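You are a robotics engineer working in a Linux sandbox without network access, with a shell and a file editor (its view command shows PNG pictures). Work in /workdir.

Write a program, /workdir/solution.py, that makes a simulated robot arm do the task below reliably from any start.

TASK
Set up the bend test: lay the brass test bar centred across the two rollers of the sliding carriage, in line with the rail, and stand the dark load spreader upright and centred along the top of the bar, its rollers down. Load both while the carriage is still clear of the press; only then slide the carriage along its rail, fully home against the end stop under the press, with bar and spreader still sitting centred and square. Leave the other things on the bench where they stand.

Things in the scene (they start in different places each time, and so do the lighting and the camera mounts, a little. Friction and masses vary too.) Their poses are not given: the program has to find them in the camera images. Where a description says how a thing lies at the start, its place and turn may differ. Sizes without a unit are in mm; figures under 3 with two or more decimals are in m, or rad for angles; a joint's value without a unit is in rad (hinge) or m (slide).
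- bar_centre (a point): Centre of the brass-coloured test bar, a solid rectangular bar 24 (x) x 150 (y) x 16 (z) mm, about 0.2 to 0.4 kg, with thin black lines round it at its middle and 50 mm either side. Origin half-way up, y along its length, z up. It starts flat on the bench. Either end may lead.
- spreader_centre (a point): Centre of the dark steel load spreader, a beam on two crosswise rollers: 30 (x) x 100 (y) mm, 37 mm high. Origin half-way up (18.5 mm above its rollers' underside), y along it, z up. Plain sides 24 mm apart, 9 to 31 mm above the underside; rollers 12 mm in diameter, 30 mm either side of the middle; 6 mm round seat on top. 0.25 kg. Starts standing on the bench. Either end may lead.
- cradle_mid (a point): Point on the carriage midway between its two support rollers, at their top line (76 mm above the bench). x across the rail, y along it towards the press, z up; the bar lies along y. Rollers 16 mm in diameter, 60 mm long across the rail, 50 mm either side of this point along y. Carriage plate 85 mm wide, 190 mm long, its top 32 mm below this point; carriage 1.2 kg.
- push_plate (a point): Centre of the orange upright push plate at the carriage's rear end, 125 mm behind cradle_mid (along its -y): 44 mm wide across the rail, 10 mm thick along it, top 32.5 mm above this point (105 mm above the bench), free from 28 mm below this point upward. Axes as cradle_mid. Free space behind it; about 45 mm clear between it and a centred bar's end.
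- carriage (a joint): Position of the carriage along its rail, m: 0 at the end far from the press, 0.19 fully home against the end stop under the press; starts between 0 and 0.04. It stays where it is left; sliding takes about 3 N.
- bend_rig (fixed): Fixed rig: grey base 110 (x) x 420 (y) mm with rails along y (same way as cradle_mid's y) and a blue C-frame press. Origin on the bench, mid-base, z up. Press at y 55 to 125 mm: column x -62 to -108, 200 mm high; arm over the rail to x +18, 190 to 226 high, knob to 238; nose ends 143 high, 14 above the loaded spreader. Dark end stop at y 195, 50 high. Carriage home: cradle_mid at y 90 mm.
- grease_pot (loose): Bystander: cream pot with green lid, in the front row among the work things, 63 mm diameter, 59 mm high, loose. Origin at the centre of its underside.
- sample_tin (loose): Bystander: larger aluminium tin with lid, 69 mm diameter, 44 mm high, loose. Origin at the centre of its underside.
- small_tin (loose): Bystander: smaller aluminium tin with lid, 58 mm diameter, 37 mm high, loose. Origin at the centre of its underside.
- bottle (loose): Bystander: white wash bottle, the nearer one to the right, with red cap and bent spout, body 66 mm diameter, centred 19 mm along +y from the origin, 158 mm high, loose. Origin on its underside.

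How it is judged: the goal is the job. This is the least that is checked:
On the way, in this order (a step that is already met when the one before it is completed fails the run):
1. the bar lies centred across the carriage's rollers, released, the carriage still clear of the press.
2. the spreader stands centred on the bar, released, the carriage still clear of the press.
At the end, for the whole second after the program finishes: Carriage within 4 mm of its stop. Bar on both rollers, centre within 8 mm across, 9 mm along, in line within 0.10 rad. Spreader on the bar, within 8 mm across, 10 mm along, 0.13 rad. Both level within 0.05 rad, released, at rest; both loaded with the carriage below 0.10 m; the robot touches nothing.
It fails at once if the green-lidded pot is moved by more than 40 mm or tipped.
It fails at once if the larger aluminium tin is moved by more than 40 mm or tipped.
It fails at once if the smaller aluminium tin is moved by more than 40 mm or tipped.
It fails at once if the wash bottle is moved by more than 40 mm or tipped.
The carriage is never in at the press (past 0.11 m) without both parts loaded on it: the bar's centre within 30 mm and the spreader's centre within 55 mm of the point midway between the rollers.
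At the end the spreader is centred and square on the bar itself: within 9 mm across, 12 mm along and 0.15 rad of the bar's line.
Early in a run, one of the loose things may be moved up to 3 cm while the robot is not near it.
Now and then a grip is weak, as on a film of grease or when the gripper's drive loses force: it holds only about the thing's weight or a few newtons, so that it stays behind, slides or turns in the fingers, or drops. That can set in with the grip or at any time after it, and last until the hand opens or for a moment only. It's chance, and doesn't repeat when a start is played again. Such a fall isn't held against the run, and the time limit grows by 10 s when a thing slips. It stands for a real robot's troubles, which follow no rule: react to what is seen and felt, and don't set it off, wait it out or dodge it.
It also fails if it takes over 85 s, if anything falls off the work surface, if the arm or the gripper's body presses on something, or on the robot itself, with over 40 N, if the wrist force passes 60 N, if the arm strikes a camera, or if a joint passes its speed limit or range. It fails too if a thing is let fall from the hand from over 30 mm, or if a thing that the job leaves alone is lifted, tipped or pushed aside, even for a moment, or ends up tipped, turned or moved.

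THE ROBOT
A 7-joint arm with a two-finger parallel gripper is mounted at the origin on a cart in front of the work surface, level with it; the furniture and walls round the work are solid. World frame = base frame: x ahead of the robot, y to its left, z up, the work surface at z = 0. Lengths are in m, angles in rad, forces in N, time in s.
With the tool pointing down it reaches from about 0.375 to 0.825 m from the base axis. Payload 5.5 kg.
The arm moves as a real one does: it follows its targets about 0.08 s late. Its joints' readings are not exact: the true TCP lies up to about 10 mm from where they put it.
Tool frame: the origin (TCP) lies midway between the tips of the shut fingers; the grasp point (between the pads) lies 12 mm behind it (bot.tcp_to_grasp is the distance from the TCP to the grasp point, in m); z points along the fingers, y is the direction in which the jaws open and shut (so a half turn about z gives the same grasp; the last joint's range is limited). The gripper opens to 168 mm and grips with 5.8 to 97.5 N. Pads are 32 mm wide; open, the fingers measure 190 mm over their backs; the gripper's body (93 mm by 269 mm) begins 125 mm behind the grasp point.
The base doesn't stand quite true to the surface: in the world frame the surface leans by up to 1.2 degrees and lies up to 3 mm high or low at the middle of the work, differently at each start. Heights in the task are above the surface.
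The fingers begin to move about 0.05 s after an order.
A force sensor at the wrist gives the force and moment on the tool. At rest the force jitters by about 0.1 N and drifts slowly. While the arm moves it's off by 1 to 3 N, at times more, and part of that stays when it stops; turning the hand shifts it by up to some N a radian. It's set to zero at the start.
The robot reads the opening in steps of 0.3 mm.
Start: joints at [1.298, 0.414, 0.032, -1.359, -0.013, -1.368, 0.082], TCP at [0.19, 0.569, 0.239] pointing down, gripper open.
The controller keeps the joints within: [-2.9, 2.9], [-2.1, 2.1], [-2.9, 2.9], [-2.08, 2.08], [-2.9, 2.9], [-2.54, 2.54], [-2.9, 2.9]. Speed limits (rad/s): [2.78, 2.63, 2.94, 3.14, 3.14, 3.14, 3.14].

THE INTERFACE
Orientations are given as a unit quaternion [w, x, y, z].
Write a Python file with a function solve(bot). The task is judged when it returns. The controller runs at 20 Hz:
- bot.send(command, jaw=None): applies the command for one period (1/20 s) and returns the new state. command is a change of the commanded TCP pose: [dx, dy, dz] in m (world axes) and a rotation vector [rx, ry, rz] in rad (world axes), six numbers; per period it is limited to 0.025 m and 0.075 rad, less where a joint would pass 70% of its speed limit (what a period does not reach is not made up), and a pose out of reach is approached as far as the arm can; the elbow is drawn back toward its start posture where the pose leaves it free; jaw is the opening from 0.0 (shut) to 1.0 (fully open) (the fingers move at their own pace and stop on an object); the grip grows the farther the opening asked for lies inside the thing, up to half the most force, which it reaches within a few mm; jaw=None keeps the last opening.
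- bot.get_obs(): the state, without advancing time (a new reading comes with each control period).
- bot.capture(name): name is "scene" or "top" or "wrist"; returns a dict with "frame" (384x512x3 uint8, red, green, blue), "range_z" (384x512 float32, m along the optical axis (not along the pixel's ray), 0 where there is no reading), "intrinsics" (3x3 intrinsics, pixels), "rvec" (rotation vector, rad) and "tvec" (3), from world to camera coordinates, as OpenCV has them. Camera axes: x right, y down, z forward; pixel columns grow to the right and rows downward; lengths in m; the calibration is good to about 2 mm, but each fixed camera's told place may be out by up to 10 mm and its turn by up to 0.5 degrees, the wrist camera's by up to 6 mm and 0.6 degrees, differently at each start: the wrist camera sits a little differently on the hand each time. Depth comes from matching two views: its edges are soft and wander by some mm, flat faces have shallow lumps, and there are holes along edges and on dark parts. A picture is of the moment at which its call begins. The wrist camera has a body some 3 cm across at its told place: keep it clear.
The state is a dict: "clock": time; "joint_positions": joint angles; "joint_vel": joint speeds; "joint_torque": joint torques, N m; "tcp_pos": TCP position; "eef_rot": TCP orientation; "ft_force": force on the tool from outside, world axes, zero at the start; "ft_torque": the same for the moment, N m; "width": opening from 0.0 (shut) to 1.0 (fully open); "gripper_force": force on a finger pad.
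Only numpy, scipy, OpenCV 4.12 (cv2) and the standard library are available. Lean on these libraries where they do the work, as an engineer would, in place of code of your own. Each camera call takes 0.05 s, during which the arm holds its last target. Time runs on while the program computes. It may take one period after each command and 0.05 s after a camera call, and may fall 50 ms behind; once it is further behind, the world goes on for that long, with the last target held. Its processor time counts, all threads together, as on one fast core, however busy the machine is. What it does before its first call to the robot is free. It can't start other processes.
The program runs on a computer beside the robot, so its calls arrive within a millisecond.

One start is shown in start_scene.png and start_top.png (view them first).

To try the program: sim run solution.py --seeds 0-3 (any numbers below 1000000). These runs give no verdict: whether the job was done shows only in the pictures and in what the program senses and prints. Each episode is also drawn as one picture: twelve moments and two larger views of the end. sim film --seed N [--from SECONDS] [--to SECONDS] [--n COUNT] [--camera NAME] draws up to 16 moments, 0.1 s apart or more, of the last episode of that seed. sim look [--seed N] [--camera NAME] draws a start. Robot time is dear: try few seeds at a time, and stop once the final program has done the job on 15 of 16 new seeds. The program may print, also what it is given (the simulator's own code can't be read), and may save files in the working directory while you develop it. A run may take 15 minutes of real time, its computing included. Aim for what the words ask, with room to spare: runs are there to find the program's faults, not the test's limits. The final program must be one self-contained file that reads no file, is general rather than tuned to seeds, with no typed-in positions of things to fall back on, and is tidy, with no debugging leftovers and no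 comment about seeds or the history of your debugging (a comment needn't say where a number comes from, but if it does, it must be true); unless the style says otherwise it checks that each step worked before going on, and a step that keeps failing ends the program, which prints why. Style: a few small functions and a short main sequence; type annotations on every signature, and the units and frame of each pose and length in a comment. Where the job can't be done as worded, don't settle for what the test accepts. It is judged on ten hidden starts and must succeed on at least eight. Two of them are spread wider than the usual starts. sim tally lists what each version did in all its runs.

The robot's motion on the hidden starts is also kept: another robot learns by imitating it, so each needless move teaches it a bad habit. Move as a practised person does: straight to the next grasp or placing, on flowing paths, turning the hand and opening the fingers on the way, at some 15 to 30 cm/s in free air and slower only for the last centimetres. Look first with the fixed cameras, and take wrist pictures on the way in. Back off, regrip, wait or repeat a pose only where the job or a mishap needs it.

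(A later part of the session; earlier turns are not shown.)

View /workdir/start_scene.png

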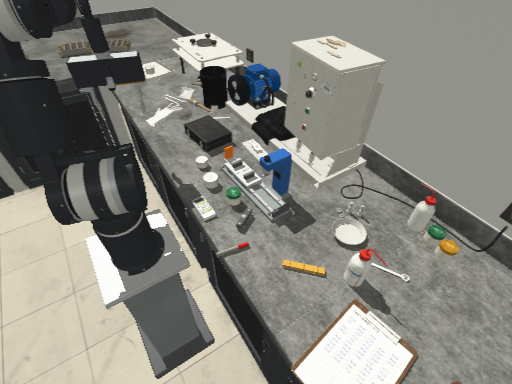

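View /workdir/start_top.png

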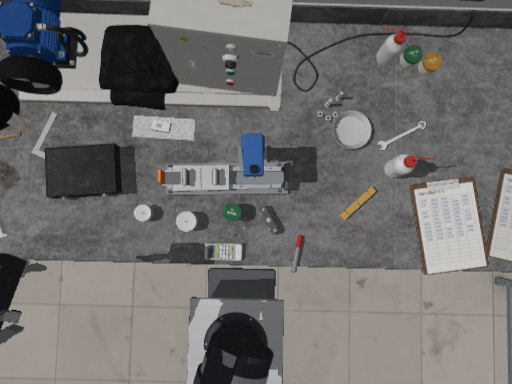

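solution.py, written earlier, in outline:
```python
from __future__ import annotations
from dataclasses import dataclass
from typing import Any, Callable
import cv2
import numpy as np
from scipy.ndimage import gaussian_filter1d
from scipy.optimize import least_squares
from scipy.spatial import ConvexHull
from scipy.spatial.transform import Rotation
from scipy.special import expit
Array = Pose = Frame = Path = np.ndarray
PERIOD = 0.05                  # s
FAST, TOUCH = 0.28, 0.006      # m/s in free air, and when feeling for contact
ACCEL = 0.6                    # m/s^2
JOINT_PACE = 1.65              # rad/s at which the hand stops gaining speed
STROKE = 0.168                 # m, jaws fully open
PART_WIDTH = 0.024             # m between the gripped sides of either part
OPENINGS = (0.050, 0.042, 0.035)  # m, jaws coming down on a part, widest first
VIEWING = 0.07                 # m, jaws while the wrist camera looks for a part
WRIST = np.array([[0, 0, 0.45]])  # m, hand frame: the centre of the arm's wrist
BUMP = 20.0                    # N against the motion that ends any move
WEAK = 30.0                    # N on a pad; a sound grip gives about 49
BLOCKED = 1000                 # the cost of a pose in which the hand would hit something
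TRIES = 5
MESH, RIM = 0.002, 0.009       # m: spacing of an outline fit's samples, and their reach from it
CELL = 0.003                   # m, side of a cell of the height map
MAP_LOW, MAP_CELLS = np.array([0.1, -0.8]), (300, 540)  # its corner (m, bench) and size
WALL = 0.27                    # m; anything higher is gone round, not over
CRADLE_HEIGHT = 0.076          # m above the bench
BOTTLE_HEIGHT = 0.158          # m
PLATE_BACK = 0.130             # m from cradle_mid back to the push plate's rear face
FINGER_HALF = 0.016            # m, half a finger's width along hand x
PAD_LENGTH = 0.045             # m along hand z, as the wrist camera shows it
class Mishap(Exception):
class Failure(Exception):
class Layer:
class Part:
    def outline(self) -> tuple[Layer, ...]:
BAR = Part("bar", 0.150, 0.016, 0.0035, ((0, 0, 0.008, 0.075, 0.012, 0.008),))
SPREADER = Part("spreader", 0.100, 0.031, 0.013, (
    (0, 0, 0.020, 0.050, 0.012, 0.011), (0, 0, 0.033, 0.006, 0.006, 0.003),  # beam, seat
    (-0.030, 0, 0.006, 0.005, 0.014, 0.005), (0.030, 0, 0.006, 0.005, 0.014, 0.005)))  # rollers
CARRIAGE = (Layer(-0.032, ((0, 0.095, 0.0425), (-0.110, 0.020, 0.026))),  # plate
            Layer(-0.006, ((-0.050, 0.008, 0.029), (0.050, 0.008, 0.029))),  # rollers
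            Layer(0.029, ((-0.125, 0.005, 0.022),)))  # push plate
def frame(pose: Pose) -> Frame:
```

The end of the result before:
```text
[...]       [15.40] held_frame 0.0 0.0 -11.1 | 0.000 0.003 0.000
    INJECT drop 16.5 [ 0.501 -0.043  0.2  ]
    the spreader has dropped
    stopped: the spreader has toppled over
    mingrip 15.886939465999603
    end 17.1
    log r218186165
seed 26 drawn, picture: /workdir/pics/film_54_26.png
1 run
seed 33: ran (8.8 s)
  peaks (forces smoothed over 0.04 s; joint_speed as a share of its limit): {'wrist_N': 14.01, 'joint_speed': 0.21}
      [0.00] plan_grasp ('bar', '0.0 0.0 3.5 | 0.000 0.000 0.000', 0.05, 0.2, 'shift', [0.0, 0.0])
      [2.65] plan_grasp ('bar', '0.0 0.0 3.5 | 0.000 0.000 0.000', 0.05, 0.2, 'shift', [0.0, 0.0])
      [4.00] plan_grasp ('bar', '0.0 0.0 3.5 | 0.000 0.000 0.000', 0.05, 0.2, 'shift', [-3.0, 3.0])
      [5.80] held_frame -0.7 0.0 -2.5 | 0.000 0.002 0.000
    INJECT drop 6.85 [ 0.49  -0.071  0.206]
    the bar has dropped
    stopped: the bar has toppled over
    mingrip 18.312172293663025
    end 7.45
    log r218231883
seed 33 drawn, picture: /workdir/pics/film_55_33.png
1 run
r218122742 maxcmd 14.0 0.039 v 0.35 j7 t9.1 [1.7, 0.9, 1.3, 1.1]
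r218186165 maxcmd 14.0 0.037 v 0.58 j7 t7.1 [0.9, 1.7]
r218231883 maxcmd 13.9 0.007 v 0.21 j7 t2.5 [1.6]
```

```bash
cd /workdir && sim film --seed 33 --from 6.8 --to 8.6 --n 8 --camera wrist; sim film --seed 26 --from 16.4 --to 18.3 --n 8 --camera wrist
```

```text
picture: /workdir/pics/part_7_33.png
picture: /workdir/pics/part_8_26.png
```

View /workdir/pics/part_7_33.png

View /workdir/pics/part_8_26.png

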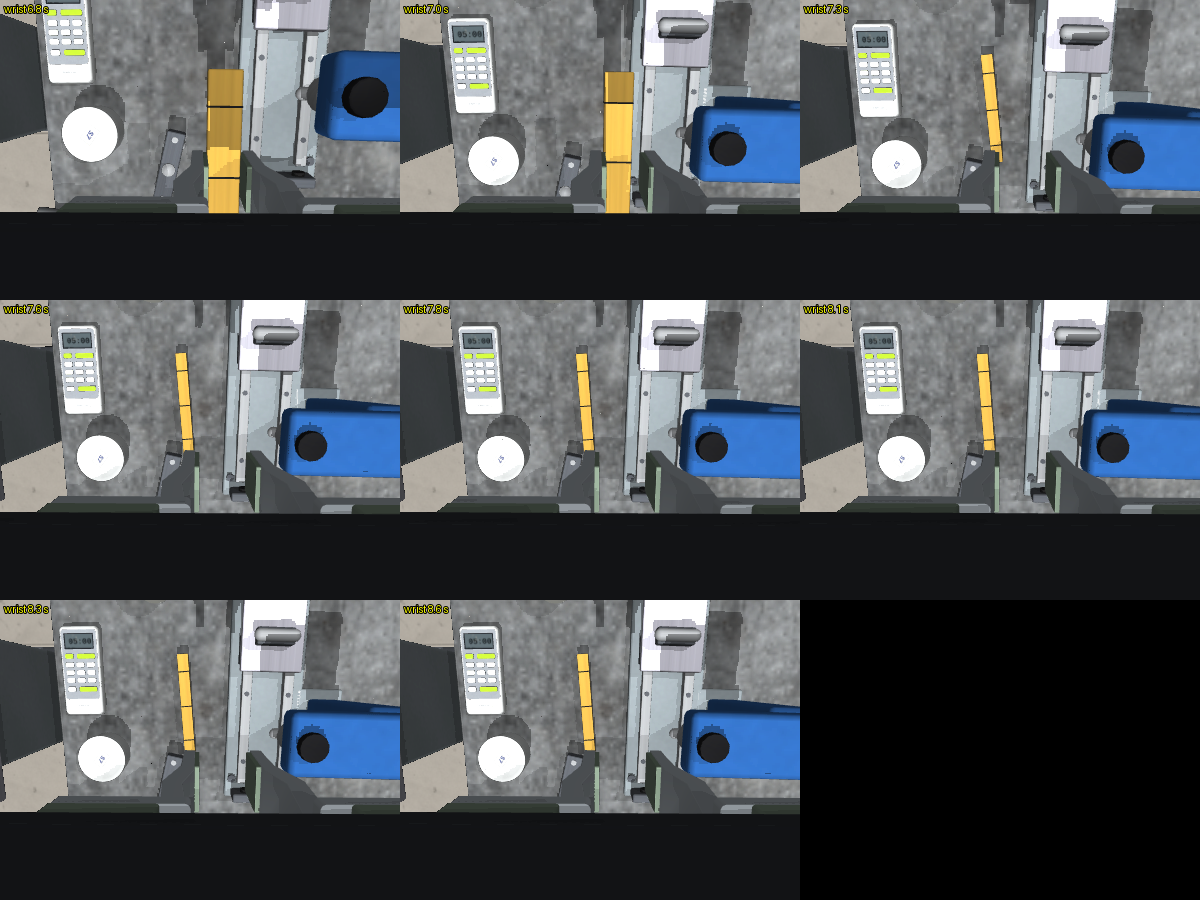

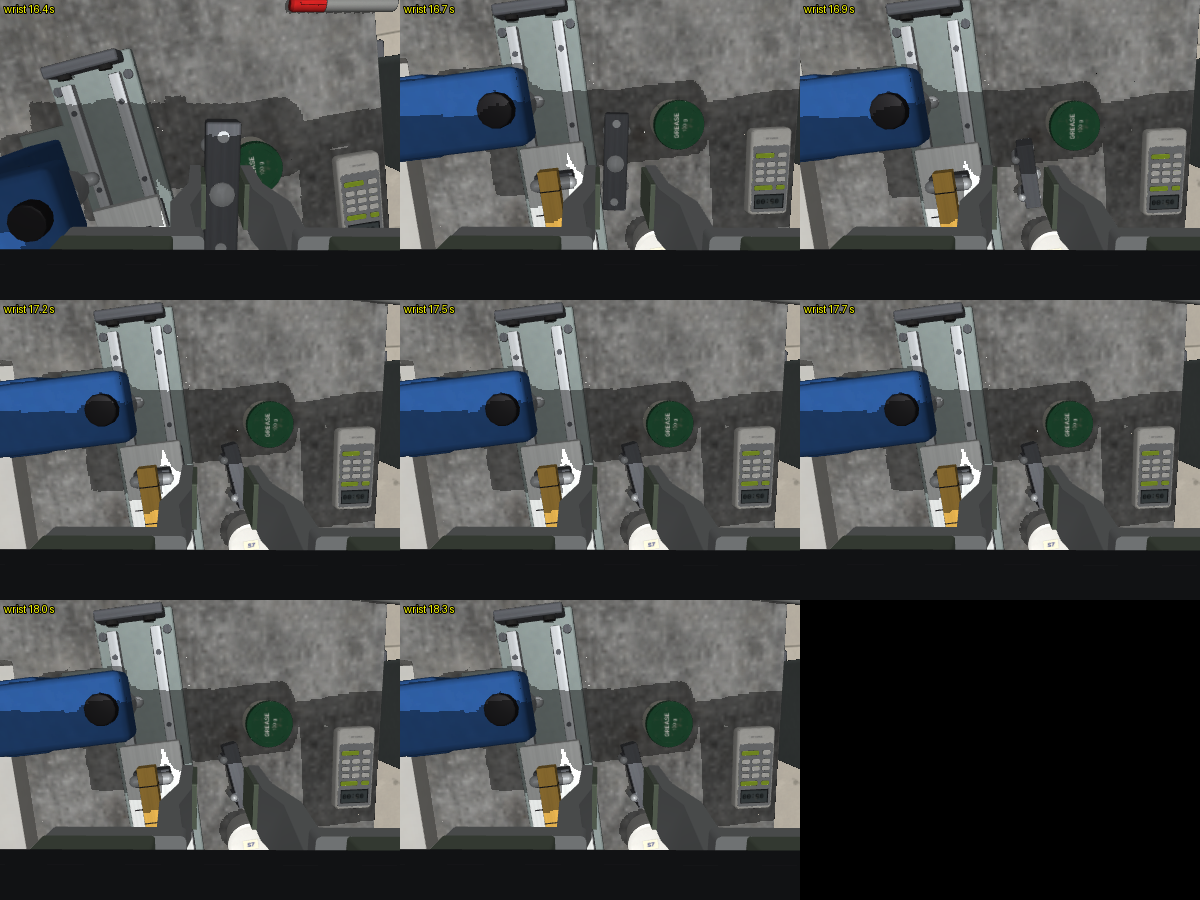

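```bash
cd /workdir && awk 'length>110{print FILENAME": "FNR}' solution.py; grep -n -i "seed\|debug\|todo" solution.py; python3 - <<'E'
import ast
t=ast.parse(open('solution.py').read())
names={n.id for n in ast.walk(t) if isinstance(n,ast.Name) and isinstance(n.ctx,ast.Load)}|{n.attr for n in ast.walk(t) if isinstance(n,ast.Attribute)}
for n in ast.walk(t):
    if isinstance(n,ast.FunctionDef):
        if n.returns is None or any(a.annotation is None and a.arg!='self' for a in n.args.args): print('annot',n.name)
        if n.name not in names: print('unused',n.name)
        if n.end_lineno-n.lineno>22: print('long',n.name,n.end_lineno-n.lineno)
for n in t.body:
    if isinstance(n,ast.Assign):
        for x in ast.walk(n.targets[0]):
            if isinstance(x,ast.Name) and x.id not in names: print('unused',x.id)
E
sim run solution.py --seeds 100-103
```

```text
unused __init__
unused __init__
seed 100: ran (24.0 s)
  peaks (forces smoothed over 0.04 s; joint_speed as a share of its limit): {'wrist_N': 16.37, 'joint_speed': 0.37}
  printed:
    bar: 0.1 mm along, -0.4 mm across, 0.003 rad off
    spreader: -3.7 mm along, 0.2 mm across, 0.037 rad off
    carriage: home, -0.4 mm from where the stop was expected
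seed 101: ran (22.2 s)
  peaks (forces smoothed over 0.04 s; joint_speed as a share of its limit): {'wrist_N': 10.84, 'joint_speed': 0.25}
  printed:
    bar: -0.0 mm along, 0.3 mm across, 0.016 rad off
    spreader: -1.1 mm along, -1.2 mm across, -0.002 rad off
    carriage: home, +0.5 mm from where the stop was expected
seed 102: ran (21.4 s)
  peaks (forces smoothed over 0.04 s; joint_speed as a share of its limit): {'wrist_N': 17.52, 'joint_speed': 0.35}
  printed:
    bar: -0.1 mm along, -1.2 mm across, -0.000 rad off
    spreader: -1.8 mm along, -1.0 mm across, 0.000 rad off
    carriage: home, +0.9 mm from where the stop was expected
seed 103: ran (23.0 s)
  peaks (forces smoothed over 0.04 s; joint_speed as a share of its limit): {'wrist_N': 18.48, 'joint_speed': 0.28}
  printed:
    bar: -0.0 mm along, -0.8 mm across, -0.001 rad off
    spreader: -0.2 mm along, 0.7 mm across, -0.002 rad off
    carriage: home, +1.1 mm from where the stop was expected
seed 100 drawn, picture: /workdir/pics/film_59_100.png
seed 101 drawn, picture: /workdir/pics/film_59_101.png
seed 102 drawn, picture: /workdir/pics/film_59_102.png
seed 103 drawn, picture: /workdir/pics/film_59_103.png
4 run
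```

View /workdir/pics/film_59_100.png

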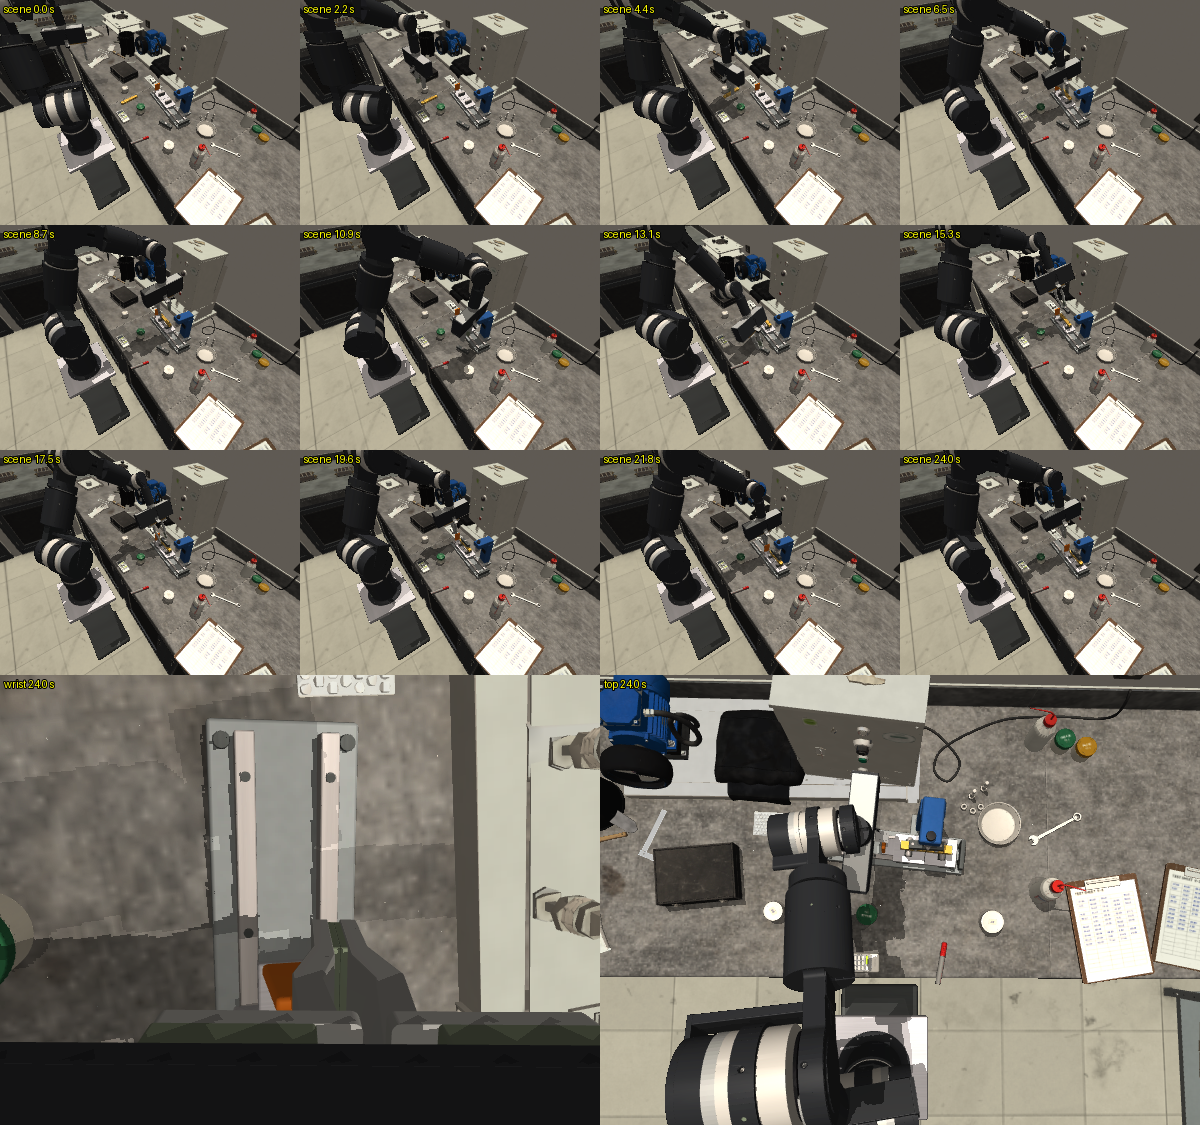

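```bash
cd /workdir && sim run solution.py --seeds 104-109 | grep -v printed
```

```text
seed 104: ran (24.8 s)
  peaks (forces smoothed over 0.04 s; joint_speed as a share of its limit): {'wrist_N': 12.9, 'joint_speed': 0.37}
    bar: -1.7 mm along, -0.4 mm across, 0.014 rad off
    spreader: 0.1 mm along, -0.2 mm across, -0.003 rad off
    carriage: home, +0.7 mm from where the stop was expected
seed 105: ran (24.4 s)
  peaks (forces smoothed over 0.04 s; joint_speed as a share of its limit): {'wrist_N': 11.19, 'joint_speed': 0.6}
    bar: -1.5 mm along, -0.1 mm across, 0.015 rad off
    spreader: 1.8 mm along, 0.4 mm across, -0.008 rad off
    carriage: home, +0.8 mm from where the stop was expected
seed 106: ran (21.0 s)
  peaks (forces smoothed over 0.04 s; joint_speed as a share of its limit): {'wrist_N': 15.48, 'joint_speed': 0.33}
    bar: 0.0 mm along, 0.3 mm across, 0.006 rad off
    spreader: -1.0 mm along, 0.6 mm across, 0.001 rad off
    carriage: home, +1.8 mm from where the stop was expected
seed 107: ran (23.25 s)
  peaks (forces smoothed over 0.04 s; joint_speed as a share of its limit): {'wrist_N': 15.46, 'joint_speed': 0.36}
    bar: -0.7 mm along, -0.3 mm across, -0.006 rad off
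    spreader: 0.3 mm along, -0.8 mm across, 0.004 rad off
    carriage: home, +0.6 mm from where the stop was expected
seed 108: ran (21.7 s)
  peaks (forces smoothed over 0.04 s; joint_speed as a share of its limit): {'wrist_N': 11.88, 'joint_speed': 0.28}
    bar: 0.7 mm along, -0.5 mm across, 0.004 rad off
    spreader: 1.1 mm along, -1.6 mm across, -0.004 rad off
    carriage: home, +0.4 mm from where the stop was expected
seed 109: ran (17.0 s)
  peaks (forces smoothed over 0.04 s; joint_speed as a share of its limit): {'wrist_N': 12.1, 'joint_speed': 0.29}
    bar: -1.3 mm along, -0.7 mm across, 0.007 rad off
    the spreader cannot be grasped as it lies
    the spreader cannot be grasped as it lies
    the spreader cannot be grasped as it lies
    the spreader cannot be grasped as it lies
    the spreader cannot be grasped as it lies
    stopped: the spreader could not be loaded in 5 tries
seed 104 drawn, picture: /workdir/pics/film_65_104.png
seed 105 drawn, picture: /workdir/pics/film_65_105.png
seed 106 drawn, picture: /workdir/pics/film_65_106.png
seed 107 drawn, picture: /workdir/pics/film_65_107.png
seed 108 drawn, picture: /workdir/pics/film_65_108.png
seed 109 drawn, picture: /workdir/pics/film_65_109.png
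6 run
```

View /workdir/pics/film_65_109.png

```bash
cd /workdir && python3 mkdev.py; sim run dev.py --seeds 109 | grep -v "printed\|way_out"
```

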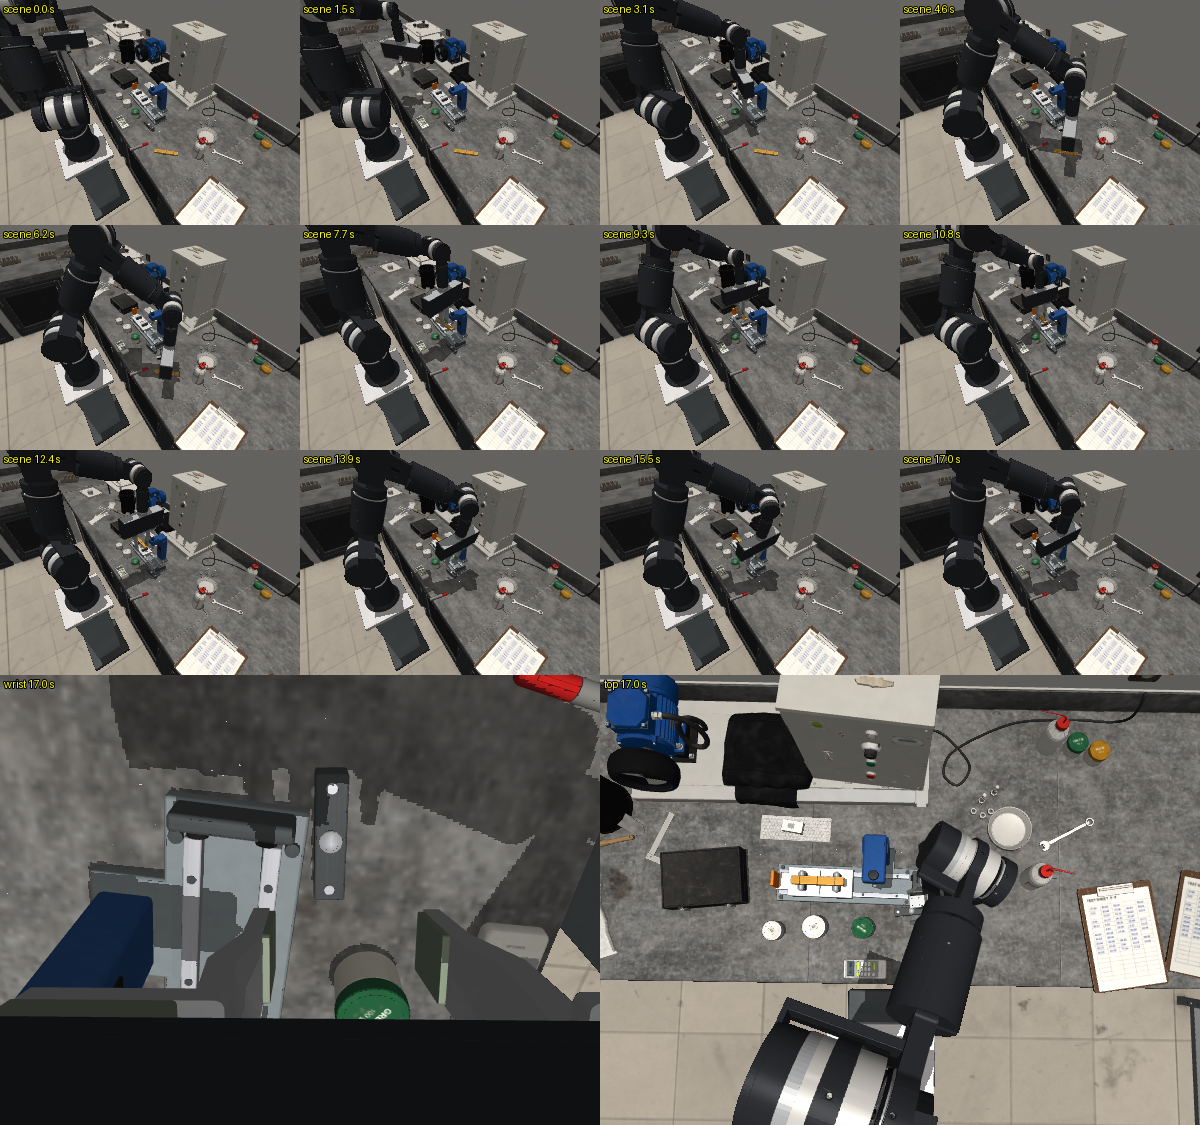

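```text
seed 109: ran (17.0 s)
  peaks (forces smoothed over 0.04 s; joint_speed as a share of its limit): {'wrist_N': 12.1, 'joint_speed': 0.29}
      [0.00] plan_grasp ('bar', '0.0 0.0 3.5 | 3.142 0.000 0.000', 0.05, 1.4, 'shift', [0.0, 0.0])
      [0.00] route (1.24, 0.24)
      [2.95] plan_grasp ('bar', '0.0 0.0 3.5 | 3.142 0.000 0.000', 0.05, 0.4, 'shift', [0.0, 0.0])
      [4.35] plan_grasp ('bar', '0.0 0.0 3.5 | 3.142 0.000 0.000', 0.05, 0.6, 'shift', [0.0, 18.0])
      [5.75] route (0.89, 0.27)
      [6.10] held_frame 0.2 0.0 -1.7 | 0.000 -0.001 0.000
      [8.90] held_frame 0.2 0.0 -1.8 | 0.000 -0.001 0.000
    bar: -1.3 mm along, -0.7 mm across, 0.007 rad off
      [11.15] plan_grasp ('spreader', '0.0 0.0 15.4 | 3.142 0.150 0.000', 0.042, 1.3, 'shift', [1.8, 13.2])
      [11.15] route (0.56, 0.25)
      [12.80] plan_grasp ('spreader', '-7.1 -0.0 15.4 | 3.142 0.150 0.000', 0.05, 1015.2, 'shift', [1.8, 13.2])
    the spreader cannot be grasped as it lies
      [13.15] plan_grasp ('spreader', '0.0 0.0 17.7 | 3.142 0.300 0.000', 0.05, 1015.2, 'shift', [1.8, 13.2])
      [13.15] route (0.22, 0.17)
      [13.60] plan_grasp ('spreader', '0.0 0.0 17.7 | 3.142 0.300 0.000', 0.05, 1015.2, 'shift', [1.8, 13.2])
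    the spreader cannot be grasped as it lies
      [13.95] plan_grasp ('spreader', '0.0 0.0 17.7 | 3.142 0.300 0.000', 0.05, 1015.2, 'shift', [1.8, 13.2])
      [13.95] route (0.16, 0.16)
      [14.15] plan_grasp ('spreader', '0.0 0.0 17.7 | 3.142 0.300 0.000', 0.05, 1015.4, 'shift', [1.8, 13.2])
    the spreader cannot be grasped as it lies
      [14.50] plan_grasp ('spreader', '0.0 0.0 17.7 | 3.142 0.300 0.000', 0.05, 1015.2, 'shift', [1.8, 13.2])
      [14.50] route (0.16, 0.17)
      [14.75] plan_grasp ('spreader', '0.0 0.0 17.7 | 3.142 0.300 0.000', 0.05, 1015.2, 'shift', [1.8, 13.2])
    the spreader cannot be grasped as it lies
      [15.10] plan_grasp ('spreader', '0.0 0.0 17.7 | 3.142 0.300 0.000', 0.05, 1015.2, 'shift', [1.8, 13.2])
      [15.10] route (0.15, 0.16)
      [15.30] plan_grasp ('spreader', '0.0 0.0 17.7 | 3.142 0.300 0.000', 0.05, 1015.3, 'shift', [1.8, 13.2])
    the spreader cannot be grasped as it lies
    stopped: the spreader could not be loaded in 5 tries
    mingrip 19.093962907791138
    end 15.65
    log r218606548
seed 109 drawn, picture: /workdir/pics/film_66_109.png
1 run
```

```bash
cd /workdir && cat > rp33.py <<'E'
import pickle,numpy as np,cv2,solution as S,sys
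np.set_printoptions(linewidth=250,suppress=True)
log,shots=pickle.load(open('data/r218606548.pkl','rb'))
class B:
    i=0;k=0
    def get_obs(s): return s.o
    def send(s,c,j=None):
        s.o=log[s.i][2];s.i+=1;return s.o
    def capture(s,n):
        c=shots[s.k];assert c[0]==n;s.k+=1;return c[2]
b=B();b.o=shots[0][1]
tv=S.take_view
def tv2(*a,**k):
    b.o=shots[b.k][1];return tv(*a,**k)
S.take_view=tv2
pg=S.plan_grasp
def pg2(scene,part,seat,before):
    import time;t=time.process_time();r=pg(scene,part,seat,before);print(b.o['clock'],S.pose_of(r[0]).round(3),r[1:],'ms',(time.process_time()-t)*1e3,S.pose_of(scene.parts[part]).round(3))
    if b.o['clock']>12.7:
        pickle.dump((scene.heights,scene.parts[part],scene.bench),open('m109.pkl','wb'))
        g=S.grid(np.arange(-66,67,4)/1e3,np.arange(-44,45,3)/1e3,[0])
        H=scene.heights.take(S.cells_of(S.apply(scene.parts[part],g))).reshape(34,-1)
        print('    ',np.arange(-44,45,3))
        for x,row in zip(np.arange(-66,67,4),H): print('%4d'%x,' '.join('%3d'%(h*1e3) for h in row))
        cv2.imwrite('a.png',cv2.resize(shots[b.k-1][2]['frame'][...,::-1],None,fx=2,fy=2))
        print(S.way_out(scene,part))
        raise SystemExit
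    return r
S.plan_grasp=pg2
S.solve(b)
E
python3 rp33.py
```

View /workdir/a.png

```text
0.05 [ 0.     0.     0.004 -3.142  0.     0.   ] (0.05, np.float64(1.4229687692541297)) ms 23.269819999999886 [ 0.424 -0.347  0.     2.384  0.     0.   ]
2.95 [ 0.     0.     0.004 -3.142  0.     0.   ] (0.05, np.float64(0.44320087646481077)) ms 26.831574000000025 [ 0.425 -0.347  0.     2.382  0.     0.   ]
4.35 [ 0.     0.     0.004 -3.142  0.     0.   ] (0.05, np.float64(0.6383137512717121)) ms 19.626938000000038 [ 0.425 -0.347  0.     2.394  0.     0.   ]
bar: -1.3 mm along, -0.7 mm across, 0.007 rad off
11.15 [ 0.     0.     0.015 -3.142  0.15   0.   ] (0.042, np.float64(1.345359791754262)) ms 20.390326999999875 [ 0.45  -0.109  0.     1.643  0.     0.   ]
12.8 [-0.007 -0.     0.015 -3.142  0.15   0.   ] (0.05, np.float64(1015.1802137216737)) ms 20.486707999999965 [ 0.476 -0.098  0.     1.67   0.     0.   ]
     [-44 -41 -38 -35 -32 -29 -26 -23 -20 -17 -14 -11  -8  -5  -2   1   4   7  10  13  16  19  22  25  28  31  34  37  40  43]
 -66   0   0   0   0   0   0   0   0   0   0   0   0   0   0   0   0   0   0   0   0   0   0   0   0   0   0   0   0   0   0
 -62   0   0   0   0   0   0   0   0   0   0   0   0   0   0   0   0   0   0   0   0   0   0   0   0   0   0   0   0   0   0
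 -58   0   0   0   0   0   0   0   0   0   0   0   0   0   0   0   0   0   0   0   0   0   0   0   0   0   0   0   0   0   0
 -54   0   0   0   0   0   0   0   0   0   0   0   0   0   0   0   0   0   0   0   0   0   0   0   0   0   0   0   0   0   0
 -50   0   0   0   0   0   0   0   0   0   0   0   0   0   0   0   0   0   0   0   0   0   0   0   0   0   0   0   0   0   0
 -46   0   0   0   0   0   0   0   0   0   0   0   0   0   0   0   0   0   0   0   0   0   0   0   0   0   0   0   0   0   0
 -42   0   0   0   0   0   0   0   0   0   0   0   0   0   0   0   0   0   0   0   0   0   0   0   0   0   0   0   0   0   0
 -38   0   0   0   0   0   0   0   0   0   0   0   0   0   0   0   0   0   0   0   0   0   0   0   0   0   0   0   0   0   0
 -34   0   0   0   0   0   0   0   0   0   0   0   0   0   0   0   0   0   0   0   0   0   0   0   0   0   0   0   0   0   0
 -30   0   0   0   0   0   0   0   0   0   0   0   0   0   0   0   0   0   0   0   0   0   0   0   0   0   0   0   0   0   0
 -26   0   0   0   0   0   0   0   0   0   0   0   0   0   0   0   0   0   0   0   0   0   0   0   0   0   0   0   0   0   0
 -22   0   0   0   0   0   0   0   0   0   0   0   0   0   0   0   0   0   0   0   0   0   0   0   0   0   0   0   0   0   0
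 -18  48  49  48  49  49   0   0   0   0   0   0   0   0   0   0   0   0   0   0   0   0   0   0   0   0   0   0   0   0   0
 -14  49  50  50  49  49  49  49  16  12   0   0   0   0   0   0   0   0   0   0   0   0   0   0   0   0   0   0   0   0   0
 -10  50  50  50  51  50  50  49  16  16  16   0   0   0   0   0   0   0   0   0   0   0   0   0   0   0   0   0   0   0   0
  -6  49  50  49  48  49  50  49  16  16  16   0   0   0   0   0   0   0   0   0   0   0   0   0   0   0   0   0   0   0   0
  -2  48  41  49  49  37  32  16  16  17   0   0   0   0   0   0   0   0   0   0   0   0   0   0   0   0   0   0   0   0   0
   2  36  38  35  34  34  17  15  17  14   0   0   0   0   0   0   0   0   0   0   0   0   0   0   0   0   0   0   0   0   0
   6  29  29  30  17  18  16  15  15  17   9   0   0   0   0   0   0   0   0   0   0   0   0   0   0   0   0   0   0   0   0
  10  30  30  29  19  20  21  20  16  14   9   0   0   0   0   0   0   0   0   0   0   0   0   0   0   0   0   0   0   0   0
  14  30  30  29  20  20  21  21  19  14   0   0   0   0   0   0   0   0   0   0   0   0   0   0   0   0   0   0   0   0   0
  18  30  29  29  16  20  20  20  17  14   7   0   0   0   0   0   0   0   0   0   0   0   0   0   0   0   0   0   0   0   0
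  22  30  30  30  16  15  16  16  16  15   7   0   0   0   0   0   0   0   0   0   0   0   0   0   0   0   0   0   0   0   0
  26  30  30  30  15  15  16  16  16  15   0   0   0   0   0   0   0   0   0   0   0   0   0   0   0   0   0   0   0   0   0
  30  30  29  16  16  16  15  16  15   0   0   0   0   0   0   0   0   0   0   0   0   0   0   0   0   0   0   0   0   0   0
  34  30  29  18  16  16  15  16  15   0   0   0   0   0   0   0   0   0   0   0   0   0   0   0   0   0   0   0   0   0   0
  38  30  29  18  16  16  16  16   7   0   0   0   0   0   0   0   0   0   0   0   0   0   0   0   0   0   0   0   0   0   0
  42  30  28  17  14  13  10   7   7   0   0   0   0   0   0   0   0   0   0   0   0   0   0   0   0   0   0   0   0   0   0
  46  30  28  16  16  12   9   9   0   0   0   0   0   0   0   0   0   0   0   0   0   0   0   0   0   0   0   0   0   0   0
  50  29  27  16  14  12   9   9   0   0   0   0   0   0   0   0   0   0   0   0   0   0   0   0   0   0   0   0   0   0   0
  54  30  19  17  14  12   9   9   0   0   0   0   0   0   0   0   0   0   0   0   0   0   0   0   0   0   0   0   0   0   0
  58  19  16  17  17  13  10   0   0   0   0   0   0   0   0   0   0   0   0   0   0   0   0   0   0   0   0   0   0   0   0
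  62  19  18  18  18  14  13   0   0   0   5   5   6   6   8   8   6   0   0   0   0   0   0   0   0   0   0   0   0   0   0
  66  20  18  18  18  15   9   0   0   0   0   0   0   0   0   0   0   0   0   0   0   0   0   0   0   0   0   0   0   0   0
[0. 0. 0.]
```

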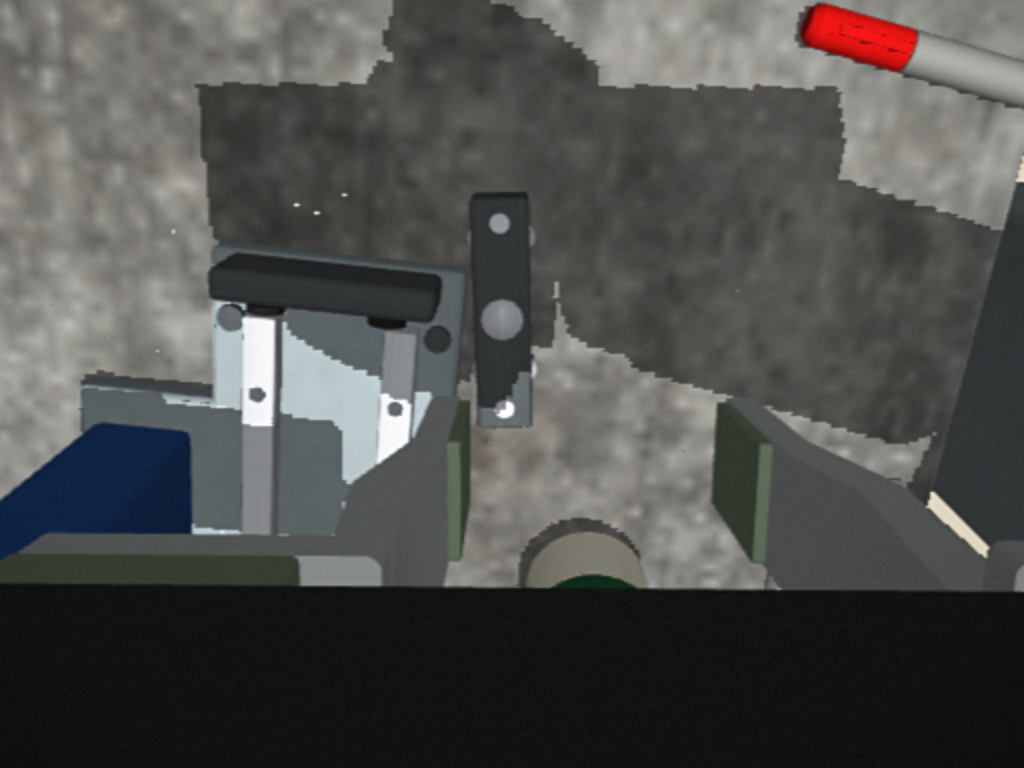

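```bash
cd /workdir && cat > hem.py <<'E'
import pickle,glob,numpy as np,solution as S,sys
from solution import *
def gs(alongs,shallow):
    def grasps_on(part):
        along,turn,lean,up=grid(np.array(alongs)*part.length/14,[0,np.pi],[0,.15,-.15,.3,-.3,.45,-.45],[0,1] if shallow else [0]).T
        tips=np.maximum(part.tips+FINGER_HALF*abs(np.sin(lean)),up*(part.top-0.009))
        return frame(np.c_[along,0*along,tips,turn,lean,0*along]),60*abs(along)+2*abs(lean)+5*up
    return grasps_on
A=[0,1,-1,2,-2,3,-3];E=A+[4,-4,5,-5]
sets=[gs(A,0),gs(A,1),gs(E,0),gs(E,1)]
seen=set();res={BAR:[],SPREADER:[]}
for f in sorted(glob.glob('data/r*.pkl')):
    log,shots=pickle.load(open(f,'rb'))
    class B:
        def get_obs(s): return shots[0][1]
        def capture(s,n): return next(c for m,o,c in shots if m==n)
    try: sc=Scene(Arm(B()))
    except Exception as e: continue
    key=tuple((sc.cradle[:2,3]*100).round())+tuple((sc.parts[BAR][:2,3]*50).round())
    if key in seen: continue
    seen.add(key)
    sc.heights=sc.bare.copy()
    for part in (BAR,SPREADER):
        p0=sc.parts[part]
        for a in np.arange(12)*np.pi/6:
            p=at(.027*np.cos(a),.027*np.sin(a))@p0
            foot=apply(p,grid(np.linspace(-.5,.5,30)*part.length,[-.012,0,.012],[0]))
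            if sc.heights.take(cells_of(foot)).max()>.008: continue
            sc.parts[part]=p;row=[]
            for g in sets:
                S.grasps_on=g
                c=plan_grasp(sc,part,tipped(sc,sc.cradle@at(z=0.016*(part is SPREADER))),None)[2];row.append(c)
                if c<10 and g is sets[0]: row*=4;break
            res[part].append(row)
        sc.parts[part]=p0
print(len(seen))
for part,r in res.items():
    r=np.array(r);print(part.name,len(r),'blocked',(r>=1000).mean(0).round(3),'tight',(r>=12).mean(0).round(3))
E
time python3 hem.py
```

```text
33
bar 381 blocked [0. 0. 0. 0.] tight [0.008 0.008 0.    0.   ]
spreader 366 blocked [0.014 0.011 0.003 0.003] tight [0.022 0.022 0.014 0.014]

real	0m19.463s
user	0m34.251s
sys	0m0.858s
```

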